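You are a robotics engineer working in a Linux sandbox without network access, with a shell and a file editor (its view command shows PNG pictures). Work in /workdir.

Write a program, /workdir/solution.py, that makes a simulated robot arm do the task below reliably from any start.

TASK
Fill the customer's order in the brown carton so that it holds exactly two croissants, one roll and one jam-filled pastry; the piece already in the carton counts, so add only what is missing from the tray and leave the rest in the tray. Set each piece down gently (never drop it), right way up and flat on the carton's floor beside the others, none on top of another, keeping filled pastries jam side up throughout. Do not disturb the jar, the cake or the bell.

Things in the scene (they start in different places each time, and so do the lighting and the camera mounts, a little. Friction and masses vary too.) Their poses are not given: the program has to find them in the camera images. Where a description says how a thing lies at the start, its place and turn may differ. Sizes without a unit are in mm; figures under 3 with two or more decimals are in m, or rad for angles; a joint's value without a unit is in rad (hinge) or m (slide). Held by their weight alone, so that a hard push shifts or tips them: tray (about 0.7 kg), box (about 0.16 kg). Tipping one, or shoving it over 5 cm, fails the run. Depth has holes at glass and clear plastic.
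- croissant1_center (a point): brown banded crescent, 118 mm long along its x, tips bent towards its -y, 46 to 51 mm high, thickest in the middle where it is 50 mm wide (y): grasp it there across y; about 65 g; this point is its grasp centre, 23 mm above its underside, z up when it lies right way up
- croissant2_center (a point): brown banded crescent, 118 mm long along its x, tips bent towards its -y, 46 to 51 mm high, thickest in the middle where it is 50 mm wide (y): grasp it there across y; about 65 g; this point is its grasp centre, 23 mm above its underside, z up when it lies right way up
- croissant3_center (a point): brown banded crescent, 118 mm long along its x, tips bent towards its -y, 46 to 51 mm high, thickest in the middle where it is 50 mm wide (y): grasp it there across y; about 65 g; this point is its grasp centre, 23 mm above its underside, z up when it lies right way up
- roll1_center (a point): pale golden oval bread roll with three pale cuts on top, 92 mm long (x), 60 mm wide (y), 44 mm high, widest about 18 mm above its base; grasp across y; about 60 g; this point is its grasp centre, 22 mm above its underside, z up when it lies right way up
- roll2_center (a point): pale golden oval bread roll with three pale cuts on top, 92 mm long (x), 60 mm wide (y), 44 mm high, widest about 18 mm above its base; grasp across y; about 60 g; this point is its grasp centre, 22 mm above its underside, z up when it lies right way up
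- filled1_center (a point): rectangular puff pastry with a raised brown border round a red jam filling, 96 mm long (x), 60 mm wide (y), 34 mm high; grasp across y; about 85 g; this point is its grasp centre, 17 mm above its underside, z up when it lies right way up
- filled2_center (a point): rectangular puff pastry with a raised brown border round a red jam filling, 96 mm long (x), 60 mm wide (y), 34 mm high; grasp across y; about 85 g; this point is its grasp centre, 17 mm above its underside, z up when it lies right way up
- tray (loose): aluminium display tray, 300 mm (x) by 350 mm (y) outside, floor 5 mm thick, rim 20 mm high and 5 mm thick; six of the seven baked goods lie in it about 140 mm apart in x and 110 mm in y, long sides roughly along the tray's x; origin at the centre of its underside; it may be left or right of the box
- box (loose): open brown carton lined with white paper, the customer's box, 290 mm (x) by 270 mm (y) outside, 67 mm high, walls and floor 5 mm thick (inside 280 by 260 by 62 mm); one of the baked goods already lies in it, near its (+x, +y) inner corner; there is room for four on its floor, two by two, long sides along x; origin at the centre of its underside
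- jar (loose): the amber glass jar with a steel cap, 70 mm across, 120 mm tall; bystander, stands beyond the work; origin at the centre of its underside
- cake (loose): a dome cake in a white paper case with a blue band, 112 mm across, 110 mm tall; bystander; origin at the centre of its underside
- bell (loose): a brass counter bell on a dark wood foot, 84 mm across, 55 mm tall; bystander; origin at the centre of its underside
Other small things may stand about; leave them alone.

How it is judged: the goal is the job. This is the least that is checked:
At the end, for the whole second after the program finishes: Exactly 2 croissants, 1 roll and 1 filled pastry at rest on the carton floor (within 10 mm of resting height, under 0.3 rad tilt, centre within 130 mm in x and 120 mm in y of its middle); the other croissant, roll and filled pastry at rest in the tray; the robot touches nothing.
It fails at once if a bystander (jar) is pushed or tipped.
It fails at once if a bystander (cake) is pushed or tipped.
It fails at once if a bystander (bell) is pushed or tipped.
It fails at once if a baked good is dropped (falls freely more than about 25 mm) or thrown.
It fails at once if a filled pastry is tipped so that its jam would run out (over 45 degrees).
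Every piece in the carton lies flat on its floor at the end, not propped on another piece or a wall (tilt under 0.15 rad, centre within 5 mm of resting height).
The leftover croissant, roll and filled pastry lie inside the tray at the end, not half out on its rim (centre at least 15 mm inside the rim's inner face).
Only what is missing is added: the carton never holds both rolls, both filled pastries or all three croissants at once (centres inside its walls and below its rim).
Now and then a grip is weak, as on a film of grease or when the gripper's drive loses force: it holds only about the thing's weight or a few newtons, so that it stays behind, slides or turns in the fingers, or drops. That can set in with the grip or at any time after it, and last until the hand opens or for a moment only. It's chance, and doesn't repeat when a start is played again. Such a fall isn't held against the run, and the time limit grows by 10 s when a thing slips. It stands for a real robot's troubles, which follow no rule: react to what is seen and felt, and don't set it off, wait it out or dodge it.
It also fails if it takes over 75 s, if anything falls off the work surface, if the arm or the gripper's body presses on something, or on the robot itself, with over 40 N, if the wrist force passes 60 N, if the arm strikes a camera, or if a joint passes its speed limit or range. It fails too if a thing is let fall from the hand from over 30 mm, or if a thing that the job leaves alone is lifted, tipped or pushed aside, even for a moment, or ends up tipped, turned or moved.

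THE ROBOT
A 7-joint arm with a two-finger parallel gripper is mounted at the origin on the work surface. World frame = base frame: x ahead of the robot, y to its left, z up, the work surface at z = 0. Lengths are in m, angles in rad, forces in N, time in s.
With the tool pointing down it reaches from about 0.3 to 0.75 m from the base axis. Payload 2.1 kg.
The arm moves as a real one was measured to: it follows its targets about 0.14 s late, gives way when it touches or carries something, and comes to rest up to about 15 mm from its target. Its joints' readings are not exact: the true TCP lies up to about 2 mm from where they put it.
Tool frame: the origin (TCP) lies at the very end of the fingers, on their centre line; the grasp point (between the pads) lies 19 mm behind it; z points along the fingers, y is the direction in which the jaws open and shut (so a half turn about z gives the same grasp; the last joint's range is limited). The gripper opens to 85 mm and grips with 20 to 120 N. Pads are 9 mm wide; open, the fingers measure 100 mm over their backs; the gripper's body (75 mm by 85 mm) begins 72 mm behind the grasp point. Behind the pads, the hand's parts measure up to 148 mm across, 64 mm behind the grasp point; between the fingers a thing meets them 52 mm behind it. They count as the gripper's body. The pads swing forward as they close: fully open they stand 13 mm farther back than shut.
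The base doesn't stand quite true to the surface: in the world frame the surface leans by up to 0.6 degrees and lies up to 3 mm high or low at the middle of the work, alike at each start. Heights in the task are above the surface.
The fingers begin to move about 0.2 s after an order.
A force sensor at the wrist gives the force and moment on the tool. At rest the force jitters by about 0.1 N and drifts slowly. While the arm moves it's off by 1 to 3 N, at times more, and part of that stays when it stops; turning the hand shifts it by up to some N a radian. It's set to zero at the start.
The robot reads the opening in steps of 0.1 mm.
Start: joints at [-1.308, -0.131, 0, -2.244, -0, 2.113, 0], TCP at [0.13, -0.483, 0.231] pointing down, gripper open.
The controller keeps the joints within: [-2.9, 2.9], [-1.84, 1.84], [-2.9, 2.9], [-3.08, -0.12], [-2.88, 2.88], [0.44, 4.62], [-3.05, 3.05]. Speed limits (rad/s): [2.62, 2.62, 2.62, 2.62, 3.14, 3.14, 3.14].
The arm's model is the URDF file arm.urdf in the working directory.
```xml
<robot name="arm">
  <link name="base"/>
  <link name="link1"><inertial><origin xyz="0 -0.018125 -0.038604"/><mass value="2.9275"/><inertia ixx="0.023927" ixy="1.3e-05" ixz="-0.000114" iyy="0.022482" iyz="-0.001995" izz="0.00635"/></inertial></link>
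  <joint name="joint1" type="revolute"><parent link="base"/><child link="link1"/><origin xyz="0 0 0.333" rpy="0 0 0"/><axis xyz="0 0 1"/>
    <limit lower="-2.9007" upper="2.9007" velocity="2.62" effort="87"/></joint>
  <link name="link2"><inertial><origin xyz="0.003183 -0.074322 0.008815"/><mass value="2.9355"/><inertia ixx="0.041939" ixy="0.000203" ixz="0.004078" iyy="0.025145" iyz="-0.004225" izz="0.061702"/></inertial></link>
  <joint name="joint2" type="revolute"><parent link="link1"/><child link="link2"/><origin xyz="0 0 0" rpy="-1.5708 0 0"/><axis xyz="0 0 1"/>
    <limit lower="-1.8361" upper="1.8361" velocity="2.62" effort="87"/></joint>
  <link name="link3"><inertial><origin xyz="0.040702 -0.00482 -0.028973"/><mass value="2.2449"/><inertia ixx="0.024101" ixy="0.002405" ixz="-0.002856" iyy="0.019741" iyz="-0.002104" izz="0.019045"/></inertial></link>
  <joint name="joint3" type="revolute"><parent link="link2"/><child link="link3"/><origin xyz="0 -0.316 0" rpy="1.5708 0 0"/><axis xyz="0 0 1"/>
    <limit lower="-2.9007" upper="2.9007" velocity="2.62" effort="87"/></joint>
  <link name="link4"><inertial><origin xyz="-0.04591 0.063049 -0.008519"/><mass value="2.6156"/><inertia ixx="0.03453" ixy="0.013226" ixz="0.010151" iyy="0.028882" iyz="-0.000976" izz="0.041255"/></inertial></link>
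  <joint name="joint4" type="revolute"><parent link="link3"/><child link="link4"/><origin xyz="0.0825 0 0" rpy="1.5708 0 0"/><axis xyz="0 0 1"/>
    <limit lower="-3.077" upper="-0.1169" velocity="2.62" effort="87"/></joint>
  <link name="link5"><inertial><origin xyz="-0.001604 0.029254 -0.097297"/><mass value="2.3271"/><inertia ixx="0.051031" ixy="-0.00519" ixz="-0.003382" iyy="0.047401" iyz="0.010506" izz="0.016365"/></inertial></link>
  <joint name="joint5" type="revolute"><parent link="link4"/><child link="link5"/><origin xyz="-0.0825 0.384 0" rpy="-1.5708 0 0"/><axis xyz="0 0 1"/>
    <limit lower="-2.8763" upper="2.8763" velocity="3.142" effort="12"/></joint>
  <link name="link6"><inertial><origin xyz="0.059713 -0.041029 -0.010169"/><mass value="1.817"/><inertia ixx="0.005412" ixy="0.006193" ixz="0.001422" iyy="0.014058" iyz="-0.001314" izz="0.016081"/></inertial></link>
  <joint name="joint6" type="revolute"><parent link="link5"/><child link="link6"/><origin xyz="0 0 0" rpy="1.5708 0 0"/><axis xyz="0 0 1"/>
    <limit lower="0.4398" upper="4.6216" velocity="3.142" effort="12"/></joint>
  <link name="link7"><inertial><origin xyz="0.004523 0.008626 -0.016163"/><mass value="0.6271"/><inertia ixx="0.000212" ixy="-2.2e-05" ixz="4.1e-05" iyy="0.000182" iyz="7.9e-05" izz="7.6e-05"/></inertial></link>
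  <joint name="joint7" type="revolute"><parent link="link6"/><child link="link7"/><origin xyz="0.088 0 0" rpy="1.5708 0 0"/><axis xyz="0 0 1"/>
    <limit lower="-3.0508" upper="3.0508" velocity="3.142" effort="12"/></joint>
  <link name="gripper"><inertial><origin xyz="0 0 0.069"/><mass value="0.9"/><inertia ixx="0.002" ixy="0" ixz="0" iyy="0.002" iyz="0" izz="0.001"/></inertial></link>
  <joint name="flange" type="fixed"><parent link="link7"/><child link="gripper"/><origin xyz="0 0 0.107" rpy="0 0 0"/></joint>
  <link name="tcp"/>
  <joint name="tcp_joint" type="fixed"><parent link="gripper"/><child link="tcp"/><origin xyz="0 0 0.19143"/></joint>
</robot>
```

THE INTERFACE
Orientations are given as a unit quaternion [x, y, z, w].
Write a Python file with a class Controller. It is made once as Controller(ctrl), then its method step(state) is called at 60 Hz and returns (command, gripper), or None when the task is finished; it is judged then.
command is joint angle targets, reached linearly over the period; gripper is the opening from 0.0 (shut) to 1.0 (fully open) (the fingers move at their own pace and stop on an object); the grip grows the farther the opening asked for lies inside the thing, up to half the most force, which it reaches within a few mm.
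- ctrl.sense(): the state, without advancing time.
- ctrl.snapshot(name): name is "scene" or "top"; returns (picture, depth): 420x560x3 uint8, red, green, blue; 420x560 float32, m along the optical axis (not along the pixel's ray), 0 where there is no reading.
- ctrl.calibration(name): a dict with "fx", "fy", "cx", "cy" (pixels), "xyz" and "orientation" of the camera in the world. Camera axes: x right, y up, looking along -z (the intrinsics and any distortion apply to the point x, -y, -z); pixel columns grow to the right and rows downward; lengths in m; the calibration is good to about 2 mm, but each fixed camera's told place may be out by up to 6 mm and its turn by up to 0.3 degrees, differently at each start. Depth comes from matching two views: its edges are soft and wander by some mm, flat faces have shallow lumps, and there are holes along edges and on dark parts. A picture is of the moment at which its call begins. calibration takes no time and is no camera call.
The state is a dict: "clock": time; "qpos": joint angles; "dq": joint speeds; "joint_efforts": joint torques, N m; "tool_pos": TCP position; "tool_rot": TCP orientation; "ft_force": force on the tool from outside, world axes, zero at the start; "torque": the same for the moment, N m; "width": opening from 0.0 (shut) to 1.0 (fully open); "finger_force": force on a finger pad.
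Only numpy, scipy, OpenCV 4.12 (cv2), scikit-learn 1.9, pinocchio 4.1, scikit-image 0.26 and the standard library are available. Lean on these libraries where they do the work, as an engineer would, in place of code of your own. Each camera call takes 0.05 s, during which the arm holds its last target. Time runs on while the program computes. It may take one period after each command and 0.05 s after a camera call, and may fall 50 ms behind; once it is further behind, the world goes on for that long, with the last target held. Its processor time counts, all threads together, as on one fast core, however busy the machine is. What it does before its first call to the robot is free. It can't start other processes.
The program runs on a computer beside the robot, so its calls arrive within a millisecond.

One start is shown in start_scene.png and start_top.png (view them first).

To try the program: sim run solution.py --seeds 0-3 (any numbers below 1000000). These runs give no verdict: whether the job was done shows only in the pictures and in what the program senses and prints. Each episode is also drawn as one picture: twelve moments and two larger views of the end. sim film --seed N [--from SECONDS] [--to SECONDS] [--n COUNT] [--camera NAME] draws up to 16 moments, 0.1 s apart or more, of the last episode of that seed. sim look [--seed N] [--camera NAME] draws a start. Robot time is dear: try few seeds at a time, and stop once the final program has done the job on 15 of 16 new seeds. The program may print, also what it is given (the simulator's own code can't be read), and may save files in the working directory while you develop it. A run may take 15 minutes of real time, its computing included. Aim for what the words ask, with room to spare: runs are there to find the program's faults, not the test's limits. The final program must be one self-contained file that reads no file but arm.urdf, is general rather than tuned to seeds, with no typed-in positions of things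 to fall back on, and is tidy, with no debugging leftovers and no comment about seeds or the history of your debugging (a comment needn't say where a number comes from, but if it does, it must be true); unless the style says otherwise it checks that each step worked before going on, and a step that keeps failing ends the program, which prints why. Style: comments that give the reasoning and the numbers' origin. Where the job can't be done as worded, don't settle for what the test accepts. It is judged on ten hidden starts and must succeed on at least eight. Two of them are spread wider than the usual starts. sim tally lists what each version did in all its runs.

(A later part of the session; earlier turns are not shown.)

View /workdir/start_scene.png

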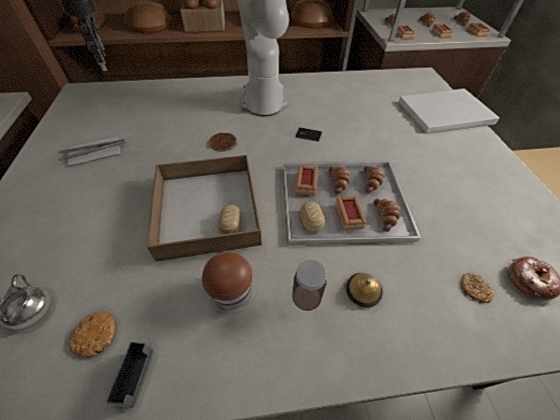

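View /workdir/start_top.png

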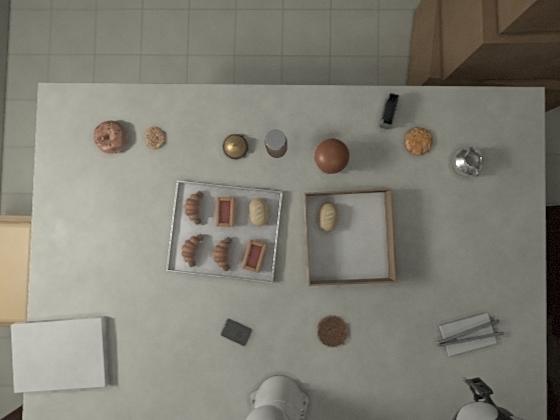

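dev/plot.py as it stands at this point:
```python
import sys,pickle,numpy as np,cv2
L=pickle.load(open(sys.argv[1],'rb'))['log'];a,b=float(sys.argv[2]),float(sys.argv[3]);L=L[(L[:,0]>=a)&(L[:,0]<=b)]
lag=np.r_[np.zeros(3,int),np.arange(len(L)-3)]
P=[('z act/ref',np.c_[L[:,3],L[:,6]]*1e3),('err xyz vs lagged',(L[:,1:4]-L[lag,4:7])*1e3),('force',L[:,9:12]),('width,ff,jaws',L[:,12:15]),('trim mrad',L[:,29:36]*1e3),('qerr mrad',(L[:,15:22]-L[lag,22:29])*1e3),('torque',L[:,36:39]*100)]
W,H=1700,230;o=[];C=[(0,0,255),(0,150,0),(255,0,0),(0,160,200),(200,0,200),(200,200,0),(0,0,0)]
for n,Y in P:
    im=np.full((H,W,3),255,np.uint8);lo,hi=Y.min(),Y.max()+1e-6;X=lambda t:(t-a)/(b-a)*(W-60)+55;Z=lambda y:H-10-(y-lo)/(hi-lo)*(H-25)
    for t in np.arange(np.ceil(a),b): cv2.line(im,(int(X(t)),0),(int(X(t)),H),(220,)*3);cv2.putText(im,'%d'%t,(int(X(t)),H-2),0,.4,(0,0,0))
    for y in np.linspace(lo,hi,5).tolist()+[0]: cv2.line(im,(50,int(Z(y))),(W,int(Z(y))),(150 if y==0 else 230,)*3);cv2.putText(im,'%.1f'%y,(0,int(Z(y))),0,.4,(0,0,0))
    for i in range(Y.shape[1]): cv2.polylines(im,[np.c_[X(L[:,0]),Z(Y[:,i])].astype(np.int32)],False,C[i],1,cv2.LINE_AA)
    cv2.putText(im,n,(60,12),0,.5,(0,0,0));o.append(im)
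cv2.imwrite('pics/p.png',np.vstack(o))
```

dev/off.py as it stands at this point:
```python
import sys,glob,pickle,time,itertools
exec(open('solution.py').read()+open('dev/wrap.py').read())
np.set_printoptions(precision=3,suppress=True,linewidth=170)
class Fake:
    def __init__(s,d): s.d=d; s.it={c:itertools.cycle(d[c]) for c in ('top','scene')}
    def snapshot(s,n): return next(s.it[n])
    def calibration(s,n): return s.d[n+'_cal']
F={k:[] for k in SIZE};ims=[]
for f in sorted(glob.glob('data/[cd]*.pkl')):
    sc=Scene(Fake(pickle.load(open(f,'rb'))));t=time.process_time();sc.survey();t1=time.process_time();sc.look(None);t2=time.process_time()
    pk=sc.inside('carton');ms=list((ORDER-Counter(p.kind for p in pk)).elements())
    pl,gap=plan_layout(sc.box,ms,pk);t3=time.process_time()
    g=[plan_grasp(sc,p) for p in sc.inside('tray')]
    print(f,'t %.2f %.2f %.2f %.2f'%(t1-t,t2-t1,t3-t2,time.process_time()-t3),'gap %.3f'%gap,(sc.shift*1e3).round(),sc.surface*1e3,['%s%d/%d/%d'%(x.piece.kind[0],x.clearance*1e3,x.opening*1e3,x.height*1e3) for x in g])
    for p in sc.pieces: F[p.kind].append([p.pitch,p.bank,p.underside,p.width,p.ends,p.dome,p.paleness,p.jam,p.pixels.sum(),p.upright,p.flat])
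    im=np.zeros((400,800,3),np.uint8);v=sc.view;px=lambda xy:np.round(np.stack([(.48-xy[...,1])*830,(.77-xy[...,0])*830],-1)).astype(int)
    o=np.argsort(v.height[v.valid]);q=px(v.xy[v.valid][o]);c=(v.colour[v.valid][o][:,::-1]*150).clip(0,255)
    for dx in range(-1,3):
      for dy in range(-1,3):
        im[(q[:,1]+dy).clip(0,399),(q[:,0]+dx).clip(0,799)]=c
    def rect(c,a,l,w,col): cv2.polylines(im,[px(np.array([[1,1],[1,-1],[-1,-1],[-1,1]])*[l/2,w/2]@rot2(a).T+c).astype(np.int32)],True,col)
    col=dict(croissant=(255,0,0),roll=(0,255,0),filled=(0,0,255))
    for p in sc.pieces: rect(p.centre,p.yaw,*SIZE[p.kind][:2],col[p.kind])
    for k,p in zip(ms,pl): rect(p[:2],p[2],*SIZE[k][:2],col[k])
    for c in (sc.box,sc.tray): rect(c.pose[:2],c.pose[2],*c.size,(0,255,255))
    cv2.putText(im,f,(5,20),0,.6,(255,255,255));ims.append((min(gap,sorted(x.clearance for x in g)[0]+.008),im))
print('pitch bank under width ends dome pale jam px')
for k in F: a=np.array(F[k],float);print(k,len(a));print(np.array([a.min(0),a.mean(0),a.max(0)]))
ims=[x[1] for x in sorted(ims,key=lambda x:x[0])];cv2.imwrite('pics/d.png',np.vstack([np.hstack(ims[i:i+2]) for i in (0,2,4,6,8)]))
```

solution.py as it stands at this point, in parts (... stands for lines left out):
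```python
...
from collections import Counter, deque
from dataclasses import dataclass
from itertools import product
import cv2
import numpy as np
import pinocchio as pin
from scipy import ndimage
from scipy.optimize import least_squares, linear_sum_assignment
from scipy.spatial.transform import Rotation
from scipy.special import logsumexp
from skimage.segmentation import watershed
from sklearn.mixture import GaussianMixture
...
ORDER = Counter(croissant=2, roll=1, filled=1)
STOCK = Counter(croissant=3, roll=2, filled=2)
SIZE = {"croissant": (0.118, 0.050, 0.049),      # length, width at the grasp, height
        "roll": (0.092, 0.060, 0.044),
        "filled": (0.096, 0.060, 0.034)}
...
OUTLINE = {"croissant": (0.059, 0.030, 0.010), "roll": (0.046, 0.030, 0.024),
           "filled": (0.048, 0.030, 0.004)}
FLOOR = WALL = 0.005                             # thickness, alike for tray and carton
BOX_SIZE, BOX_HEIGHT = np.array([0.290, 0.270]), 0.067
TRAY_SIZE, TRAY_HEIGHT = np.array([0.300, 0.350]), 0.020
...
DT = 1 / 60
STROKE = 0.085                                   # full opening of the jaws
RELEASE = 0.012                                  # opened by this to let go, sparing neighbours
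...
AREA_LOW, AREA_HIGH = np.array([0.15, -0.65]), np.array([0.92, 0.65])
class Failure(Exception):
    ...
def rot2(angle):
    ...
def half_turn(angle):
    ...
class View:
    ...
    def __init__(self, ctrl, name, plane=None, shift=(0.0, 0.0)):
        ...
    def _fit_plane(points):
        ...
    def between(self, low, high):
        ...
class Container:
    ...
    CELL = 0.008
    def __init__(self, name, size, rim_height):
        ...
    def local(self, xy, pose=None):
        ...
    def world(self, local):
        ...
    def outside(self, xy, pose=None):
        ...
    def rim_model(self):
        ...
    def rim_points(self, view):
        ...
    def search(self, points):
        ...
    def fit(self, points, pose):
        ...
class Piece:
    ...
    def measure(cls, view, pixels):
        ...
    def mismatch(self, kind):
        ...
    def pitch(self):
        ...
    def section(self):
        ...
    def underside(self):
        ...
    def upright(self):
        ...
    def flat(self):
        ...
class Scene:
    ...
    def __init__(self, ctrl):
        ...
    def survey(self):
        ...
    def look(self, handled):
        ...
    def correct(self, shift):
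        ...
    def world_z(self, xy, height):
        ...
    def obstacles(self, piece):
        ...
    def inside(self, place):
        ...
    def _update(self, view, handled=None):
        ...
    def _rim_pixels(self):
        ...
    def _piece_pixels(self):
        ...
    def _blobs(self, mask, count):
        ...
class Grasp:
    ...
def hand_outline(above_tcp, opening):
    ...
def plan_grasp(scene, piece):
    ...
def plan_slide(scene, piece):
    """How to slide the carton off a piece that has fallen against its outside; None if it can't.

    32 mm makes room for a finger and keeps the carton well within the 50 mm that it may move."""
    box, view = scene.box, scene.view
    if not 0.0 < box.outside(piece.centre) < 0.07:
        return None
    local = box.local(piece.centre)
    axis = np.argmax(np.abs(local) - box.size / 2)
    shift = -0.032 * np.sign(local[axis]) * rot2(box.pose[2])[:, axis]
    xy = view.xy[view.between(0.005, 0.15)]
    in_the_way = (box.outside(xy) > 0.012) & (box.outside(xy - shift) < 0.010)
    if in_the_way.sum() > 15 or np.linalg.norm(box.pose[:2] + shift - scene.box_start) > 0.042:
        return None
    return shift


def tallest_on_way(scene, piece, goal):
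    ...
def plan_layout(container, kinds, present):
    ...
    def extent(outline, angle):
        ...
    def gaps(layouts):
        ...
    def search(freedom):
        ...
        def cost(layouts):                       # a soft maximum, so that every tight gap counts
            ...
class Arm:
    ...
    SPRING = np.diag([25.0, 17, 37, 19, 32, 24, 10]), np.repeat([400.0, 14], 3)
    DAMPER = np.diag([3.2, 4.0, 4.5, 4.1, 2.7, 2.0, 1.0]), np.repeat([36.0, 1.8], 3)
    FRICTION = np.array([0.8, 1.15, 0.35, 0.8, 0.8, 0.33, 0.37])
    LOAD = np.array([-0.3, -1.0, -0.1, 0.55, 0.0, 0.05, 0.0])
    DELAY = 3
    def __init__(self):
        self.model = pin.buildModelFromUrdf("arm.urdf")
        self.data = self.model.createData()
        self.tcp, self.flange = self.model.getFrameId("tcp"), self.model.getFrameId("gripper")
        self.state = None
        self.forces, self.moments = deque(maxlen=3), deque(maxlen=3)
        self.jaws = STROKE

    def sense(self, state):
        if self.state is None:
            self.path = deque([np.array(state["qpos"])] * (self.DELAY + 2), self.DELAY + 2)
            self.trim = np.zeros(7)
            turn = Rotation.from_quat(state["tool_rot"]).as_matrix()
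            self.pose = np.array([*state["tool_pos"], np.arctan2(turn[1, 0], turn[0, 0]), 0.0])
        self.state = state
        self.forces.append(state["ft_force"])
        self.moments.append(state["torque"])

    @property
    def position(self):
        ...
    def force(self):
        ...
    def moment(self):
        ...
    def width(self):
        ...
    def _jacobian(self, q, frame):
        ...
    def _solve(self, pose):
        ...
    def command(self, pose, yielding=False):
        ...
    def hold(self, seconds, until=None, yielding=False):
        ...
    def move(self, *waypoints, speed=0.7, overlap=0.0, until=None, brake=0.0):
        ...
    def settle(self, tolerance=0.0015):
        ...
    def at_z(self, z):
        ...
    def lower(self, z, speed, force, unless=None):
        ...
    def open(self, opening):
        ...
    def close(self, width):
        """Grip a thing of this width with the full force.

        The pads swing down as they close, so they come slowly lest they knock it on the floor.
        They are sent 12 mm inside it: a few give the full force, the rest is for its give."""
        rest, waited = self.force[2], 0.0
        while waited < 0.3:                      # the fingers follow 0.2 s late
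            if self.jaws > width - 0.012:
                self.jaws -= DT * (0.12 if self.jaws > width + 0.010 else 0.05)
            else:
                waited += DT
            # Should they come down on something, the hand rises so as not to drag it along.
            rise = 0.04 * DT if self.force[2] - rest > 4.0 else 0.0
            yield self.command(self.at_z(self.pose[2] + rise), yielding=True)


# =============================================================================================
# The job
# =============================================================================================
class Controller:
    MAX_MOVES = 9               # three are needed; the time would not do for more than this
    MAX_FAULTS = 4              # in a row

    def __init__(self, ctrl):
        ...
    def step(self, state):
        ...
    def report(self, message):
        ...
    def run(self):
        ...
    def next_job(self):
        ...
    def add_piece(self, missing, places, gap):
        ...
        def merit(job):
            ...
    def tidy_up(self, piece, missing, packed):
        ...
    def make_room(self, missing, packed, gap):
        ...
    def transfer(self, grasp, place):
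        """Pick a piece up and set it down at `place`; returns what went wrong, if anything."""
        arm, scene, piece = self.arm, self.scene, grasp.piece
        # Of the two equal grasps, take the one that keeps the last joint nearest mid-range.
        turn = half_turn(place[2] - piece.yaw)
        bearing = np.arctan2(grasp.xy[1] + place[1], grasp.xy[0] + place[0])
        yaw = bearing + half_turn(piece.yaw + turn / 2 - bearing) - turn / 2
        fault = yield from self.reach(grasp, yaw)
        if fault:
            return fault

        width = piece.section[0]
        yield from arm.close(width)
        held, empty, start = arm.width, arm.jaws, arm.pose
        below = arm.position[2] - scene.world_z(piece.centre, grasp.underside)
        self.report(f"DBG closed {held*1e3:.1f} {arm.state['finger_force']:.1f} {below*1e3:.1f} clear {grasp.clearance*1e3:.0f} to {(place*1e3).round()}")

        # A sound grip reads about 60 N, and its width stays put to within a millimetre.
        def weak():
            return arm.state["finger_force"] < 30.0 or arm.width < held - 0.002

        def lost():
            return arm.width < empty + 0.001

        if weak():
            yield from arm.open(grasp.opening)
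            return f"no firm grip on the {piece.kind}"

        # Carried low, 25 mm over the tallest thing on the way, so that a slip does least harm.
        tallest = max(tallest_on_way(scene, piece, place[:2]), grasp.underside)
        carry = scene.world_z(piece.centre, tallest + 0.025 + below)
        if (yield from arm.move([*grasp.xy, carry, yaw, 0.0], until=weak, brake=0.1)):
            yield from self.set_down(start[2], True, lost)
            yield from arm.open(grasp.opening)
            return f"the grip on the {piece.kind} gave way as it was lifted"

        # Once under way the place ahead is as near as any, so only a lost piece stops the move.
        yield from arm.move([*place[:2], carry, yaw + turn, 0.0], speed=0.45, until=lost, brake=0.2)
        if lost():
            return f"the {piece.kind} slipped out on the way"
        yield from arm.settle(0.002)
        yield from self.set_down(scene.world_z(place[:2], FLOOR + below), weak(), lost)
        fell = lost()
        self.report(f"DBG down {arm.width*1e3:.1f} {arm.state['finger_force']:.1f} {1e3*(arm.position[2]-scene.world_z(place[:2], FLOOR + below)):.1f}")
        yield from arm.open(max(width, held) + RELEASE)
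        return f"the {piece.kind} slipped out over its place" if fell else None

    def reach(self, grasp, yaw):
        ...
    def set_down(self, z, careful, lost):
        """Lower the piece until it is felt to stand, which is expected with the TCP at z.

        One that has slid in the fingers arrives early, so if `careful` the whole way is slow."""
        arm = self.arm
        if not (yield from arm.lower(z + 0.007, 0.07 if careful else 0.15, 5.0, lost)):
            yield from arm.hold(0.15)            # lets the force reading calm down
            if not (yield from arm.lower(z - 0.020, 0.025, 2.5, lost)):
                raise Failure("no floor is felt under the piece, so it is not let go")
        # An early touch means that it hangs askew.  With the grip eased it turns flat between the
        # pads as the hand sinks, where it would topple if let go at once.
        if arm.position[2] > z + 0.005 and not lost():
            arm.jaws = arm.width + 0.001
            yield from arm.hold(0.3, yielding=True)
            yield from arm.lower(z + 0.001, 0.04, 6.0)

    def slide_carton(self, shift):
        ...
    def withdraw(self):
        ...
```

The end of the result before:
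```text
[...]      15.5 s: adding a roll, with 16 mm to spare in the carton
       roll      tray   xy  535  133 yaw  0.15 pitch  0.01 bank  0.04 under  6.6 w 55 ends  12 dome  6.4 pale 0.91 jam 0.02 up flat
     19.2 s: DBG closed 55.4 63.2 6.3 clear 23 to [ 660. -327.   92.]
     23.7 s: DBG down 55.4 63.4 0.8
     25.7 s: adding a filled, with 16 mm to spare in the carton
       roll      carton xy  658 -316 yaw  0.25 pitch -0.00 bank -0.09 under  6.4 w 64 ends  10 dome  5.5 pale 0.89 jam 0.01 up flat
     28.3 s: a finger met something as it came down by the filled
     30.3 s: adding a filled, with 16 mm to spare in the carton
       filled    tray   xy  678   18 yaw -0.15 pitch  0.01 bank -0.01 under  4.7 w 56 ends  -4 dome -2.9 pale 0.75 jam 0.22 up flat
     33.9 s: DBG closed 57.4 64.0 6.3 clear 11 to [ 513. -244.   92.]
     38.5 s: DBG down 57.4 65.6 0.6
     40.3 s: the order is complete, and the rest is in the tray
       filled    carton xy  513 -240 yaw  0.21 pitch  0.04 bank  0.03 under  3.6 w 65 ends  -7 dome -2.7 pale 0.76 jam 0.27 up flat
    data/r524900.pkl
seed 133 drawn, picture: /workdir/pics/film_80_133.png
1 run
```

```bash
cd /workdir; cat > dev/replay.py <<'E'
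import sys,pickle
exec(open('solution.py').read()+open('dev/wrap.py').read())
class Rep:
    def __init__(s,f): s.d=pickle.load(open(f,'rb')); s.it=iter(s.d['shots'])
    def snapshot(s,n): return next(s.it)[1]
    def calibration(s,n): return s.d['cal'][n]
for f in sys.argv[1:]:
    sc=Scene(Rep(f));sc.survey();sc.look(None);p=sc.inside('astray')[0]
    xy=sc.view.xy[sc.view.between(.005,.15)];sh=-.032*np.sign(sc.box.local(p.centre)[1])*rot2(sc.box.pose[2])[:,1]
    o=sc.box.outside(xy);print(np.histogram(o[(o>.012)&(sc.box.outside(xy-sh)<.015)]*1e3,np.arange(12,50,4)),sc.box.pose[:2]-sc.box_start,plan_grasp(sc,p).clearance,plan_slide(sc,p))
E
python dev/replay.py data/r527670.pkl data/r514262.pkl; sim film --seed 104 --from 6 --to 9 --n 16 --camera scene
```

```text
(array([83, 65, 15,  0,  0,  0,  0,  0,  0]), array([12, 16, 20, 24, 28, 32, 36, 40, 44, 48])) [ 2.91936079e-05 -1.72945636e-05] -0.010516096933039074 None
(array([92, 38, 26, 51,  0,  0,  0,  0,  0]), array([12, 16, 20, 24, 28, 32, 36, 40, 44, 48])) [0.00015911 0.00027849] -0.010411387597165513 None
picture: /workdir/pics/part_0_104.png
```

View /workdir/pics/part_0_104.png

```bash
cd /workdir; python dev/plot.py data/r540662.pkl 5 10
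```

View /workdir/pics/p.png

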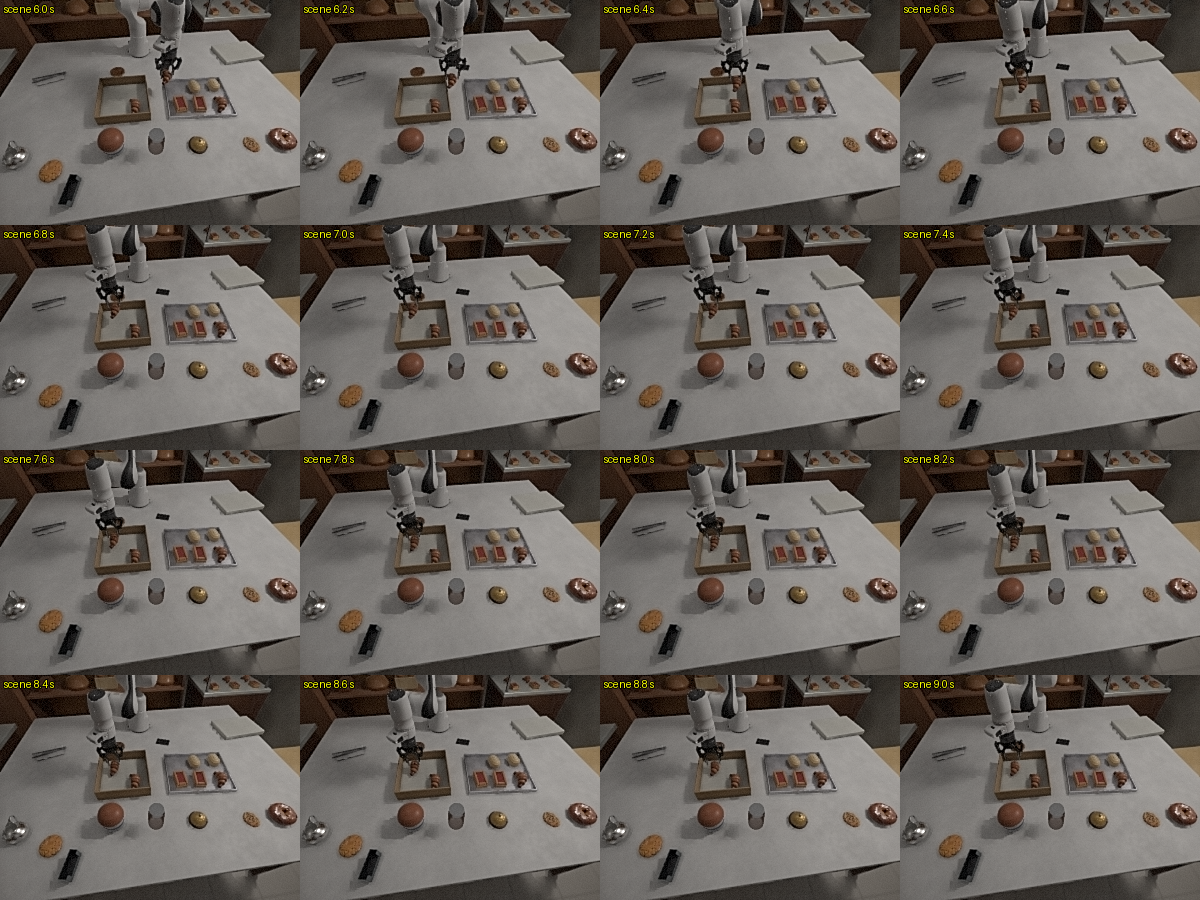

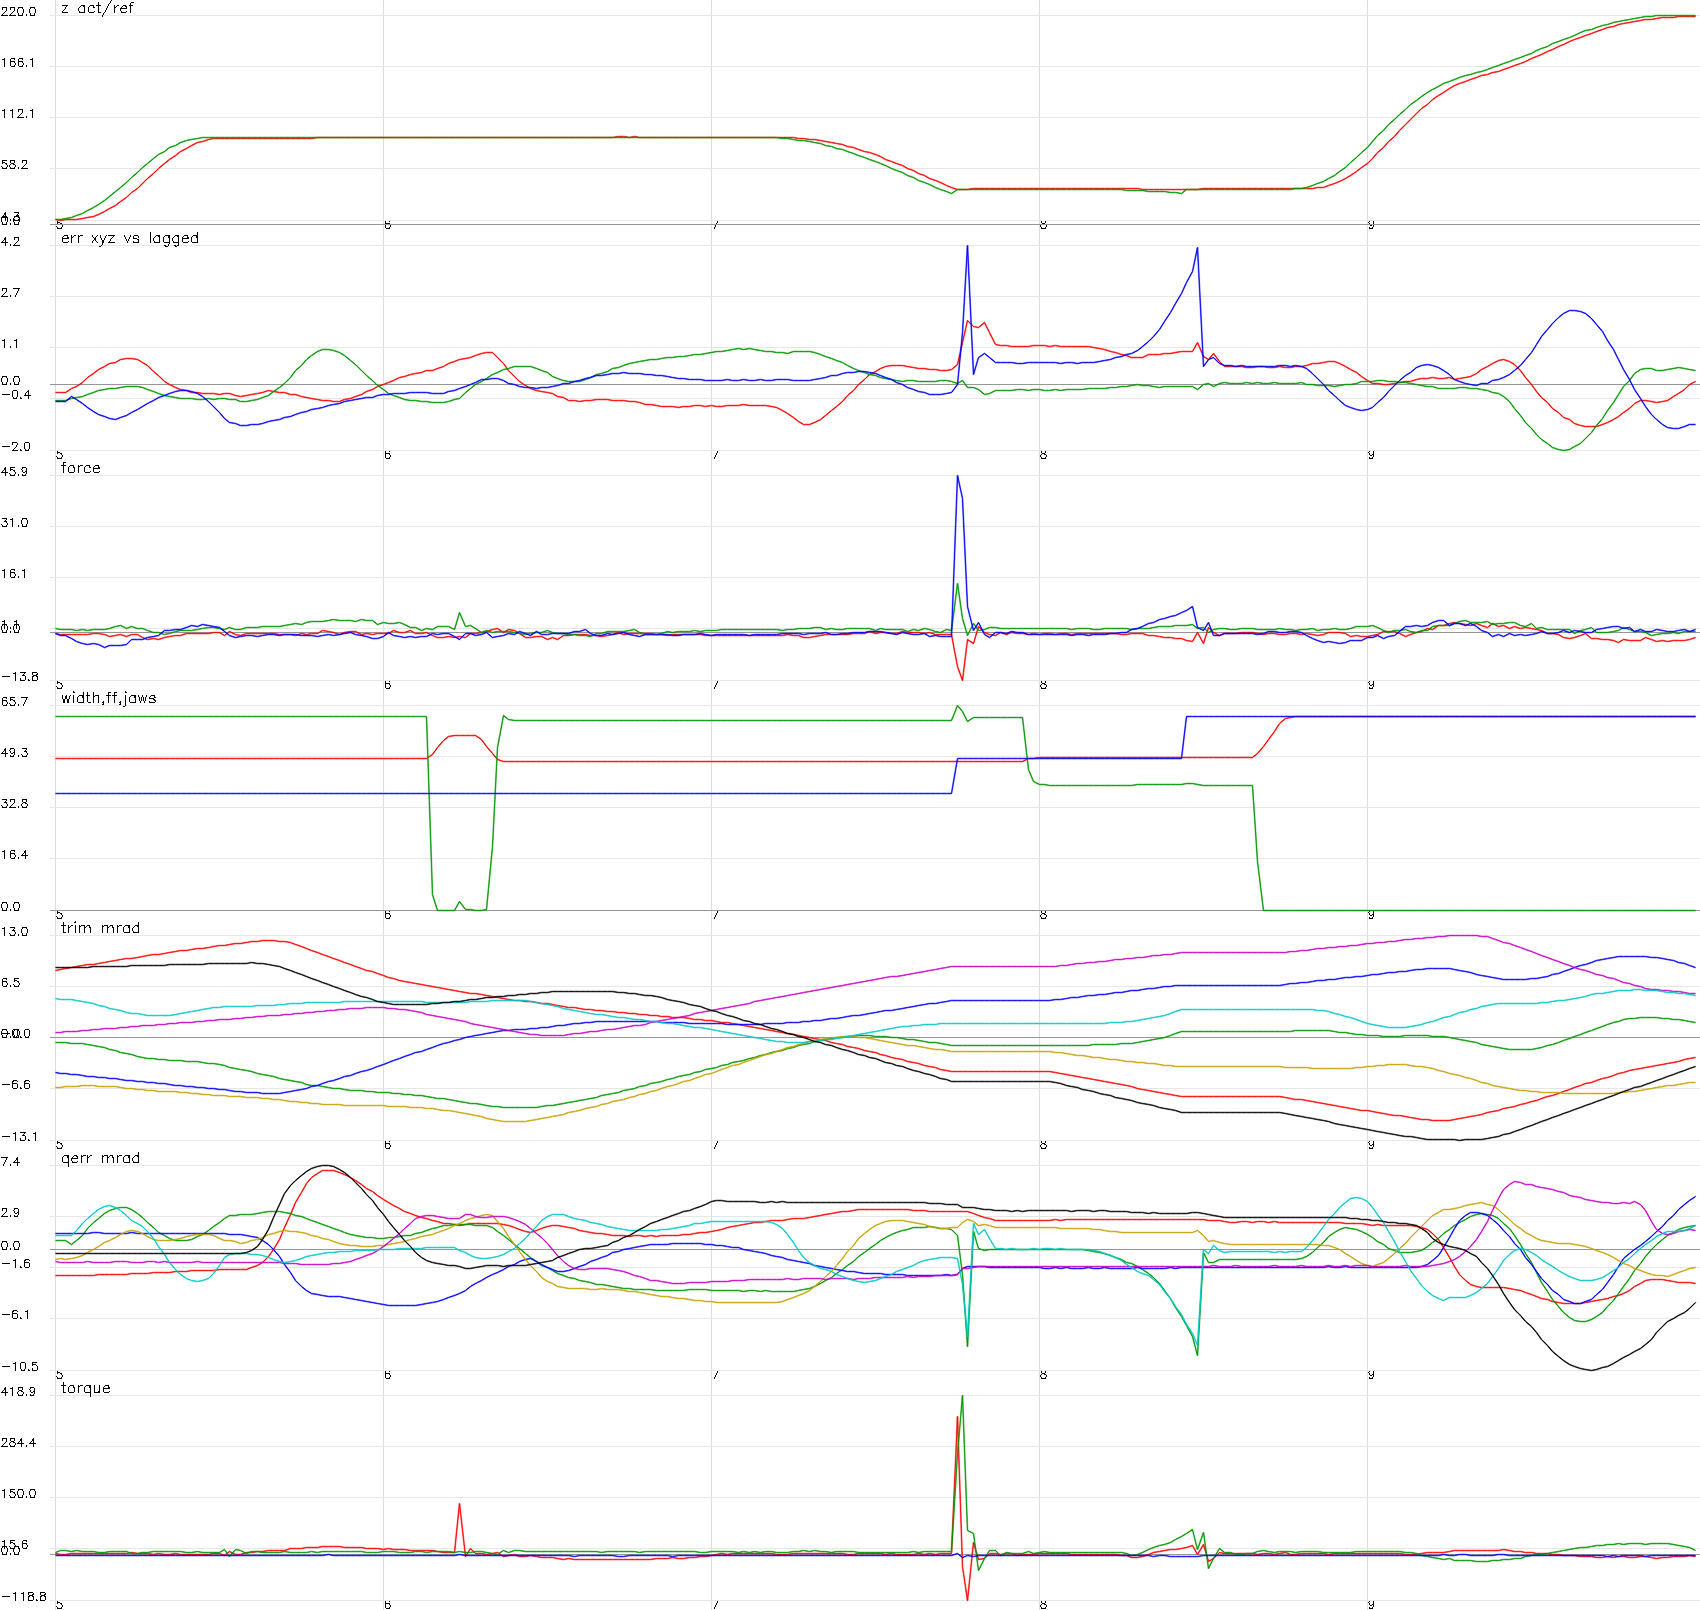

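```bash
cd /workdir; python - <<'E'
s=open('solution.py').read()
def rep(a,b):
    global s
    assert s.count(a)==1,a
    s=s.replace(a,b)
def between(a,b,new):
    global s
    i=s.index(a);j=s.index(b,i) if b else len(s);s=s[:i]+new+s[j:]
rep('''    in_the_way = (box.outside(xy) > 0.012) & (box.outside(xy - shift) < 0.010)
''','''    # Behind the wall, as the camera sees it, depth is smeared over up to 28 mm (measured).
    in_the_way = (box.outside(xy) > 0.032) & (box.outside(xy - shift) < 0.018)
''')
rep('''        self.moments.append(state["torque"])
''','''        self.moments.append(state["torque"])
        self.least_grip = min(self.least_grip, state["finger_force"])
''')
rep('''        self.jaws = STROKE

''','''        self.jaws = STROKE                       # the opening asked for
        self.least_grip = 0.0                    # since the jaws last closed

''')
rep('''            yield self.command(self.at_z(self.pose[2] + rise), yielding=True)
''','''            yield self.command(self.at_z(self.pose[2] + rise), yielding=True)
        self.least_grip = self.state["finger_force"]

    def ease(self):
        """Back the jaws off until they only just hold."""
        self.jaws = self.width
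        while self.state["finger_force"] > 30.0 and self.jaws < self.width + 0.004:
            self.jaws += 0.005 * DT              # it goes on for 0.2 s, which is 1 mm or 20 N
            yield self.command(self.pose, yielding=True)
        yield from self.hold(0.25, yielding=True)
''')
rep('''        # A sound grip reads about 60 N, and its width stays put to within a millimetre.
        def weak():
            return arm.state["finger_force"] < 30.0 or arm.width < held - 0.002
''','''        # A sound grip reads 60 N throughout, and its width stays put to a few tenths of a mm.
        def weak():
            return arm.least_grip < 30.0 or arm.width < held - 0.001
''')
rep('''            arm.jaws = arm.width + 0.001
            yield from arm.hold(0.3, yielding=True)
''','''            yield from arm.ease()
''')
rep('0.07 if careful else 0.15','0.06 if careful else 0.11')
open('solution.py','w').write(s)
E
python dev/replay.py data/r527670.pkl data/r514262.pkl
cat solution.py dev/wrap.py dev/drop.py > dev/inject.py; sim run dev/inject.py --seeds 103-106
```

```text
(array([83, 65, 15,  0,  0,  0,  0,  0,  0]), array([12, 16, 20, 24, 28, 32, 36, 40, 44, 48])) [ 2.91936079e-05 -1.72945636e-05] -0.010516096933039074 [-0.0013459   0.03197168]
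(array([92, 38, 26, 51,  0,  0,  0,  0,  0]), array([12, 16, 20, 24, 28, 32, 36, 40, 44, 48])) [0.00015911 0.00027849] -0.010411387597165513 [0.00247237 0.03190435]
seed 103: ran (53.98 s, 1.82 s of it while the program computed)
  peaks (forces smoothed over 0.04 s; joint_speed as a share of its limit): {'wrist_N': 8.47, 'joint_speed': 0.72}
  printed:
      0.0 s: adding a croissant, with 22 mm to spare in the carton
      5.1 s: DBG closed 48.5 61.5 6.0 clear 9 to [431.  45.  44.]
    INJECT croissant 0.114
      6.8 s: the croissant slipped out on the way
      8.1 s: a croissant lies badly; putting it into the tray
       croissant carton xy  469   11 yaw  0.03 pitch  0.00 bank -0.07 under  6.9 w 49 ends   1 dome 11.9 pale 0.71 jam 0.10 OVER flat
     12.4 s: DBG closed 44.3 61.1 15.3 clear -0 to [ 562. -221.   87.]
     16.4 s: DBG down 44.3 62.8 0.1
     18.3 s: adding a roll, with 22 mm to spare in the carton
       croissant tray   xy  560 -221 yaw  0.12 pitch -0.04 bank -0.13 under  8.4 w 51 ends   1 dome 13.2 pale 0.73 jam 0.13 OVER flat
     22.6 s: DBG closed 55.6 63.4 6.3 clear 14 to [416. 146.  42.]
     28.1 s: DBG down 55.6 65.5 -1.1
     29.8 s: adding a filled, with 22 mm to spare in the carton
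       roll      carton xy  418  147 yaw  0.02 pitch  0.01 bank  0.03 under  5.7 w 57 ends   9 dome  5.7 pale 0.89 jam 0.01 up flat
     34.0 s: DBG closed 57.6 64.3 6.2 clear 21 to [560.  57.  39.]
     39.5 s: DBG down 57.3 70.4 2.5
     41.5 s: adding a croissant, with 21 mm to spare in the carton
       filled    carton xy  559   61 yaw -0.03 pitch  0.00 bank -0.03 under  4.2 w 61 ends  -5 dome -2.7 pale 0.73 jam 0.26 up flat
     45.9 s: DBG closed 48.5 61.9 5.9 clear 23 to [430.  47.  43.]
     50.6 s: DBG down 48.5 62.5 -0.6
     52.4 s: the order is complete, and the rest is in the tray
       croissant carton xy  429   49 yaw  0.01 pitch -0.01 bank  0.24 under  5.3 w 48 ends  28 dome 10.5 pale 0.71 jam 0.09 up flat
    data/r527670.pkl
seed 104: ran (51.7 s, 1.73 s of it while the program computed)
  peaks (forces smoothed over 0.04 s; joint_speed as a share of its limit): {'wrist_N': 8.82, 'joint_speed': 0.7}
  printed:
      0.0 s: adding a croissant, with 22 mm to spare in the carton
      5.3 s: DBG closed 48.5 61.9 5.9 clear 10 to [ 434. -180.  -20.]
    INJECT croissant 0.122
      7.0 s: the croissant slipped out on the way
      8.2 s: a croissant lies badly; putting it into the tray
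       croissant carton xy  423 -125 yaw -0.13 pitch  0.04 bank -0.03 under  3.1 w 50 ends   5 dome 10.7 pale 0.72 jam 0.10 OVER flat
     11.8 s: DBG closed 48.5 61.9 6.6 clear 43 to [444. 192. -85.]
     16.0 s: DBG down 48.5 62.7 -0.1
     17.8 s: adding a filled, with 21 mm to spare in the carton
       croissant tray   xy  441  196 yaw -0.05 pitch  0.05 bank  0.03 under  1.4 w 47 ends   4 dome 12.5 pale 0.72 jam 0.11 OVER flat
     21.4 s: DBG closed 57.6 64.4 6.2 clear 13 to [ 565. -175.  -18.]
     25.8 s: DBG down 57.6 66.2 -0.7
     27.8 s: adding a roll, with 23 mm to spare in the carton
       filled    carton xy  569 -174 yaw  0.06 pitch  0.01 bank -0.03 under  1.9 w 58 ends  -9 dome -5.4 pale 0.74 jam 0.28 up flat
     32.0 s: DBG closed 55.8 62.9 6.2 clear 17 to [425. -78. -17.]
     36.5 s: DBG down 55.8 66.2 -0.9
     38.3 s: adding a croissant, with 24 mm to spare in the carton
       roll      carton xy  427  -77 yaw -0.14 pitch -0.05 bank -0.01 under  6.9 w 56 ends  12 dome  4.8 pale 0.89 jam 0.01 up flat
     42.8 s: DBG closed 48.6 62.0 5.9 clear 9 to [ 437. -179.  -19.]
     48.4 s: DBG down 48.6 63.7 -1.8
     50.1 s: the order is complete, and the rest is in the tray
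       croissant carton xy  440 -179 yaw -0.03 pitch  0.01 bank  0.08 under  6.9 w 46 ends  28 dome 10.1 pale 0.71 jam 0.08 up flat
    data/r540662.pkl
seed 105: ran (46.48 s, 1.93 s of it while the program computed)
  peaks (forces smoothed over 0.04 s; joint_speed as a share of its limit): {'wrist_N': 8.02, 'joint_speed': 0.69}
  printed:
      0.0 s: adding a croissant, with 17 mm to spare in the carton
      5.7 s: DBG closed 48.0 61.7 6.2 clear 14 to [ 417. -177.    2.]
    INJECT croissant 0.164
      7.4 s: the croissant slipped out on the way
      8.6 s: a croissant lies badly; putting it into the carton
      8.6 s: sliding the carton away from the piece that lies against it
       croissant astray xy  498   41 yaw -0.02 pitch -0.09 bank  0.13 under  2.0 w 45 ends  22 dome 10.0 pale 0.69 jam 0.06 up flat
     14.2 s: a croissant lies badly; putting it into the carton
       roll      carton xy  534  -92 yaw -0.12 pitch -0.05 bank -0.05 under  4.8 w 55 ends   9 dome  5.3 pale 0.89 jam 0.01 up flat
       croissant astray xy  497   41 yaw -0.00 pitch -0.02 bank  0.19 under  1.5 w 45 ends  25 dome 10.5 pale 0.71 jam 0.09 up flat
     17.8 s: DBG closed 47.4 61.7 15.3 clear 8 to [ 416. -204.    3.]
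     21.8 s: DBG down 47.4 64.0 1.8
     23.4 s: adding a filled, with 17 mm to spare in the carton
       croissant carton xy  415 -202 yaw  0.02 pitch  0.00 bank  0.24 under  5.5 w 47 ends  28 dome  9.9 pale 0.71 jam 0.08 up flat
     27.4 s: DBG closed 57.1 64.2 6.2 clear 11 to [ 545. -198.    1.]
     32.0 s: DBG down 57.1 66.3 0.9
     33.9 s: adding a croissant, with 17 mm to spare in the carton
       filled    carton xy  544 -195 yaw -0.10 pitch -0.02 bank  0.02 under  4.3 w 60 ends  -6 dome -2.3 pale 0.73 jam 0.27 up flat
     38.3 s: DBG closed 48.0 61.9 5.8 clear 17 to [ 411. -101.   -1.]
     43.1 s: DBG down 48.0 64.2 0.6
     44.8 s: the order is complete, and the rest is in the tray
       croissant carton xy  413  -99 yaw  0.02 pitch  0.01 bank  0.18 under  6.4 w 47 ends  27 dome 10.1 pale 0.71 jam 0.10 up flat
    data/r513110.pkl
seed 106: ran (56.18 s, 1.93 s of it while the program computed)
  peaks (forces smoothed over 0.04 s; joint_speed as a share of its limit): {'wrist_N': 6.72, 'joint_speed': 0.7}
  printed:
      0.0 s: adding a croissant, with 17 mm to spare in the carton
      5.2 s: DBG closed 48.3 61.8 6.2 clear 11 to [460. 254. -76.]
    INJECT croissant 0.111
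      6.9 s: the croissant slipped out on the way
      8.1 s: a croissant lies badly; putting it into the tray
       croissant carton xy  551  150 yaw -0.19 pitch -0.02 bank -0.09 under  5.6 w 46 ends  -2 dome 13.4 pale 0.73 jam 0.10 OVER flat
     11.8 s: DBG closed 44.6 60.6 5.8 clear 21 to [ 579. -120.  -12.]
     15.8 s: DBG down 44.6 62.6 0.1
     17.8 s: adding a croissant, with 16 mm to spare in the carton
       croissant tray   xy  578 -121 yaw -0.00 pitch -0.01 bank -0.09 under  7.8 w 45 ends   1 dome 13.4 pale 0.73 jam 0.11 OVER flat
     21.8 s: DBG closed 48.3 61.5 5.8 clear 18 to [459. 250. -76.]
     26.8 s: DBG down 48.3 63.6 -0.3
     28.5 s: adding a filled, with 22 mm to spare in the carton
       croissant carton xy  462  247 yaw -0.04 pitch -0.00 bank  0.23 under  5.9 w 50 ends  28 dome 11.7 pale 0.73 jam 0.09 up flat
     32.2 s: DBG closed 59.0 22.0 6.2 clear 10 to [587. 150. -76.]
     32.6 s: no firm grip on the filled
     34.1 s: adding a filled, with 22 mm to spare in the carton
       filled    tray   xy  446 -110 yaw  0.03 pitch -0.03 bank  0.03 under  3.4 w 58 ends  -6 dome -3.4 pale 0.71 jam 0.25 up flat
     37.6 s: DBG closed 57.5 65.3 6.2 clear 14 to [586. 148. -77.]
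     41.7 s: DBG down 57.5 66.5 0.1
     43.7 s: adding a croissant, with 23 mm to spare in the carton
       filled    carton xy  589  147 yaw -0.09 pitch  0.02 bank  0.01 under  5.3 w 59 ends  -5 dome -2.8 pale 0.73 jam 0.22 up flat
     47.9 s: DBG closed 48.3 61.9 5.8 clear 10 to [458. 149. -76.]
     52.8 s: DBG down 48.3 63.7 -0.2
     54.6 s: the order is complete, and the rest is in the tray
       croissant carton xy  460  147 yaw -0.02 pitch  0.01 bank  0.23 under  6.4 w 51 ends  28 dome  9.8 pale 0.72 jam 0.07 up flat
    data/r514262.pkl
seed 103 drawn, picture: /workdir/pics/film_84_103.png
seed 104 drawn, picture: /workdir/pics/film_84_104.png
seed 105 drawn, picture: /workdir/pics/film_84_105.png
seed 106 drawn, picture: /workdir/pics/film_84_106.png
4 run
```

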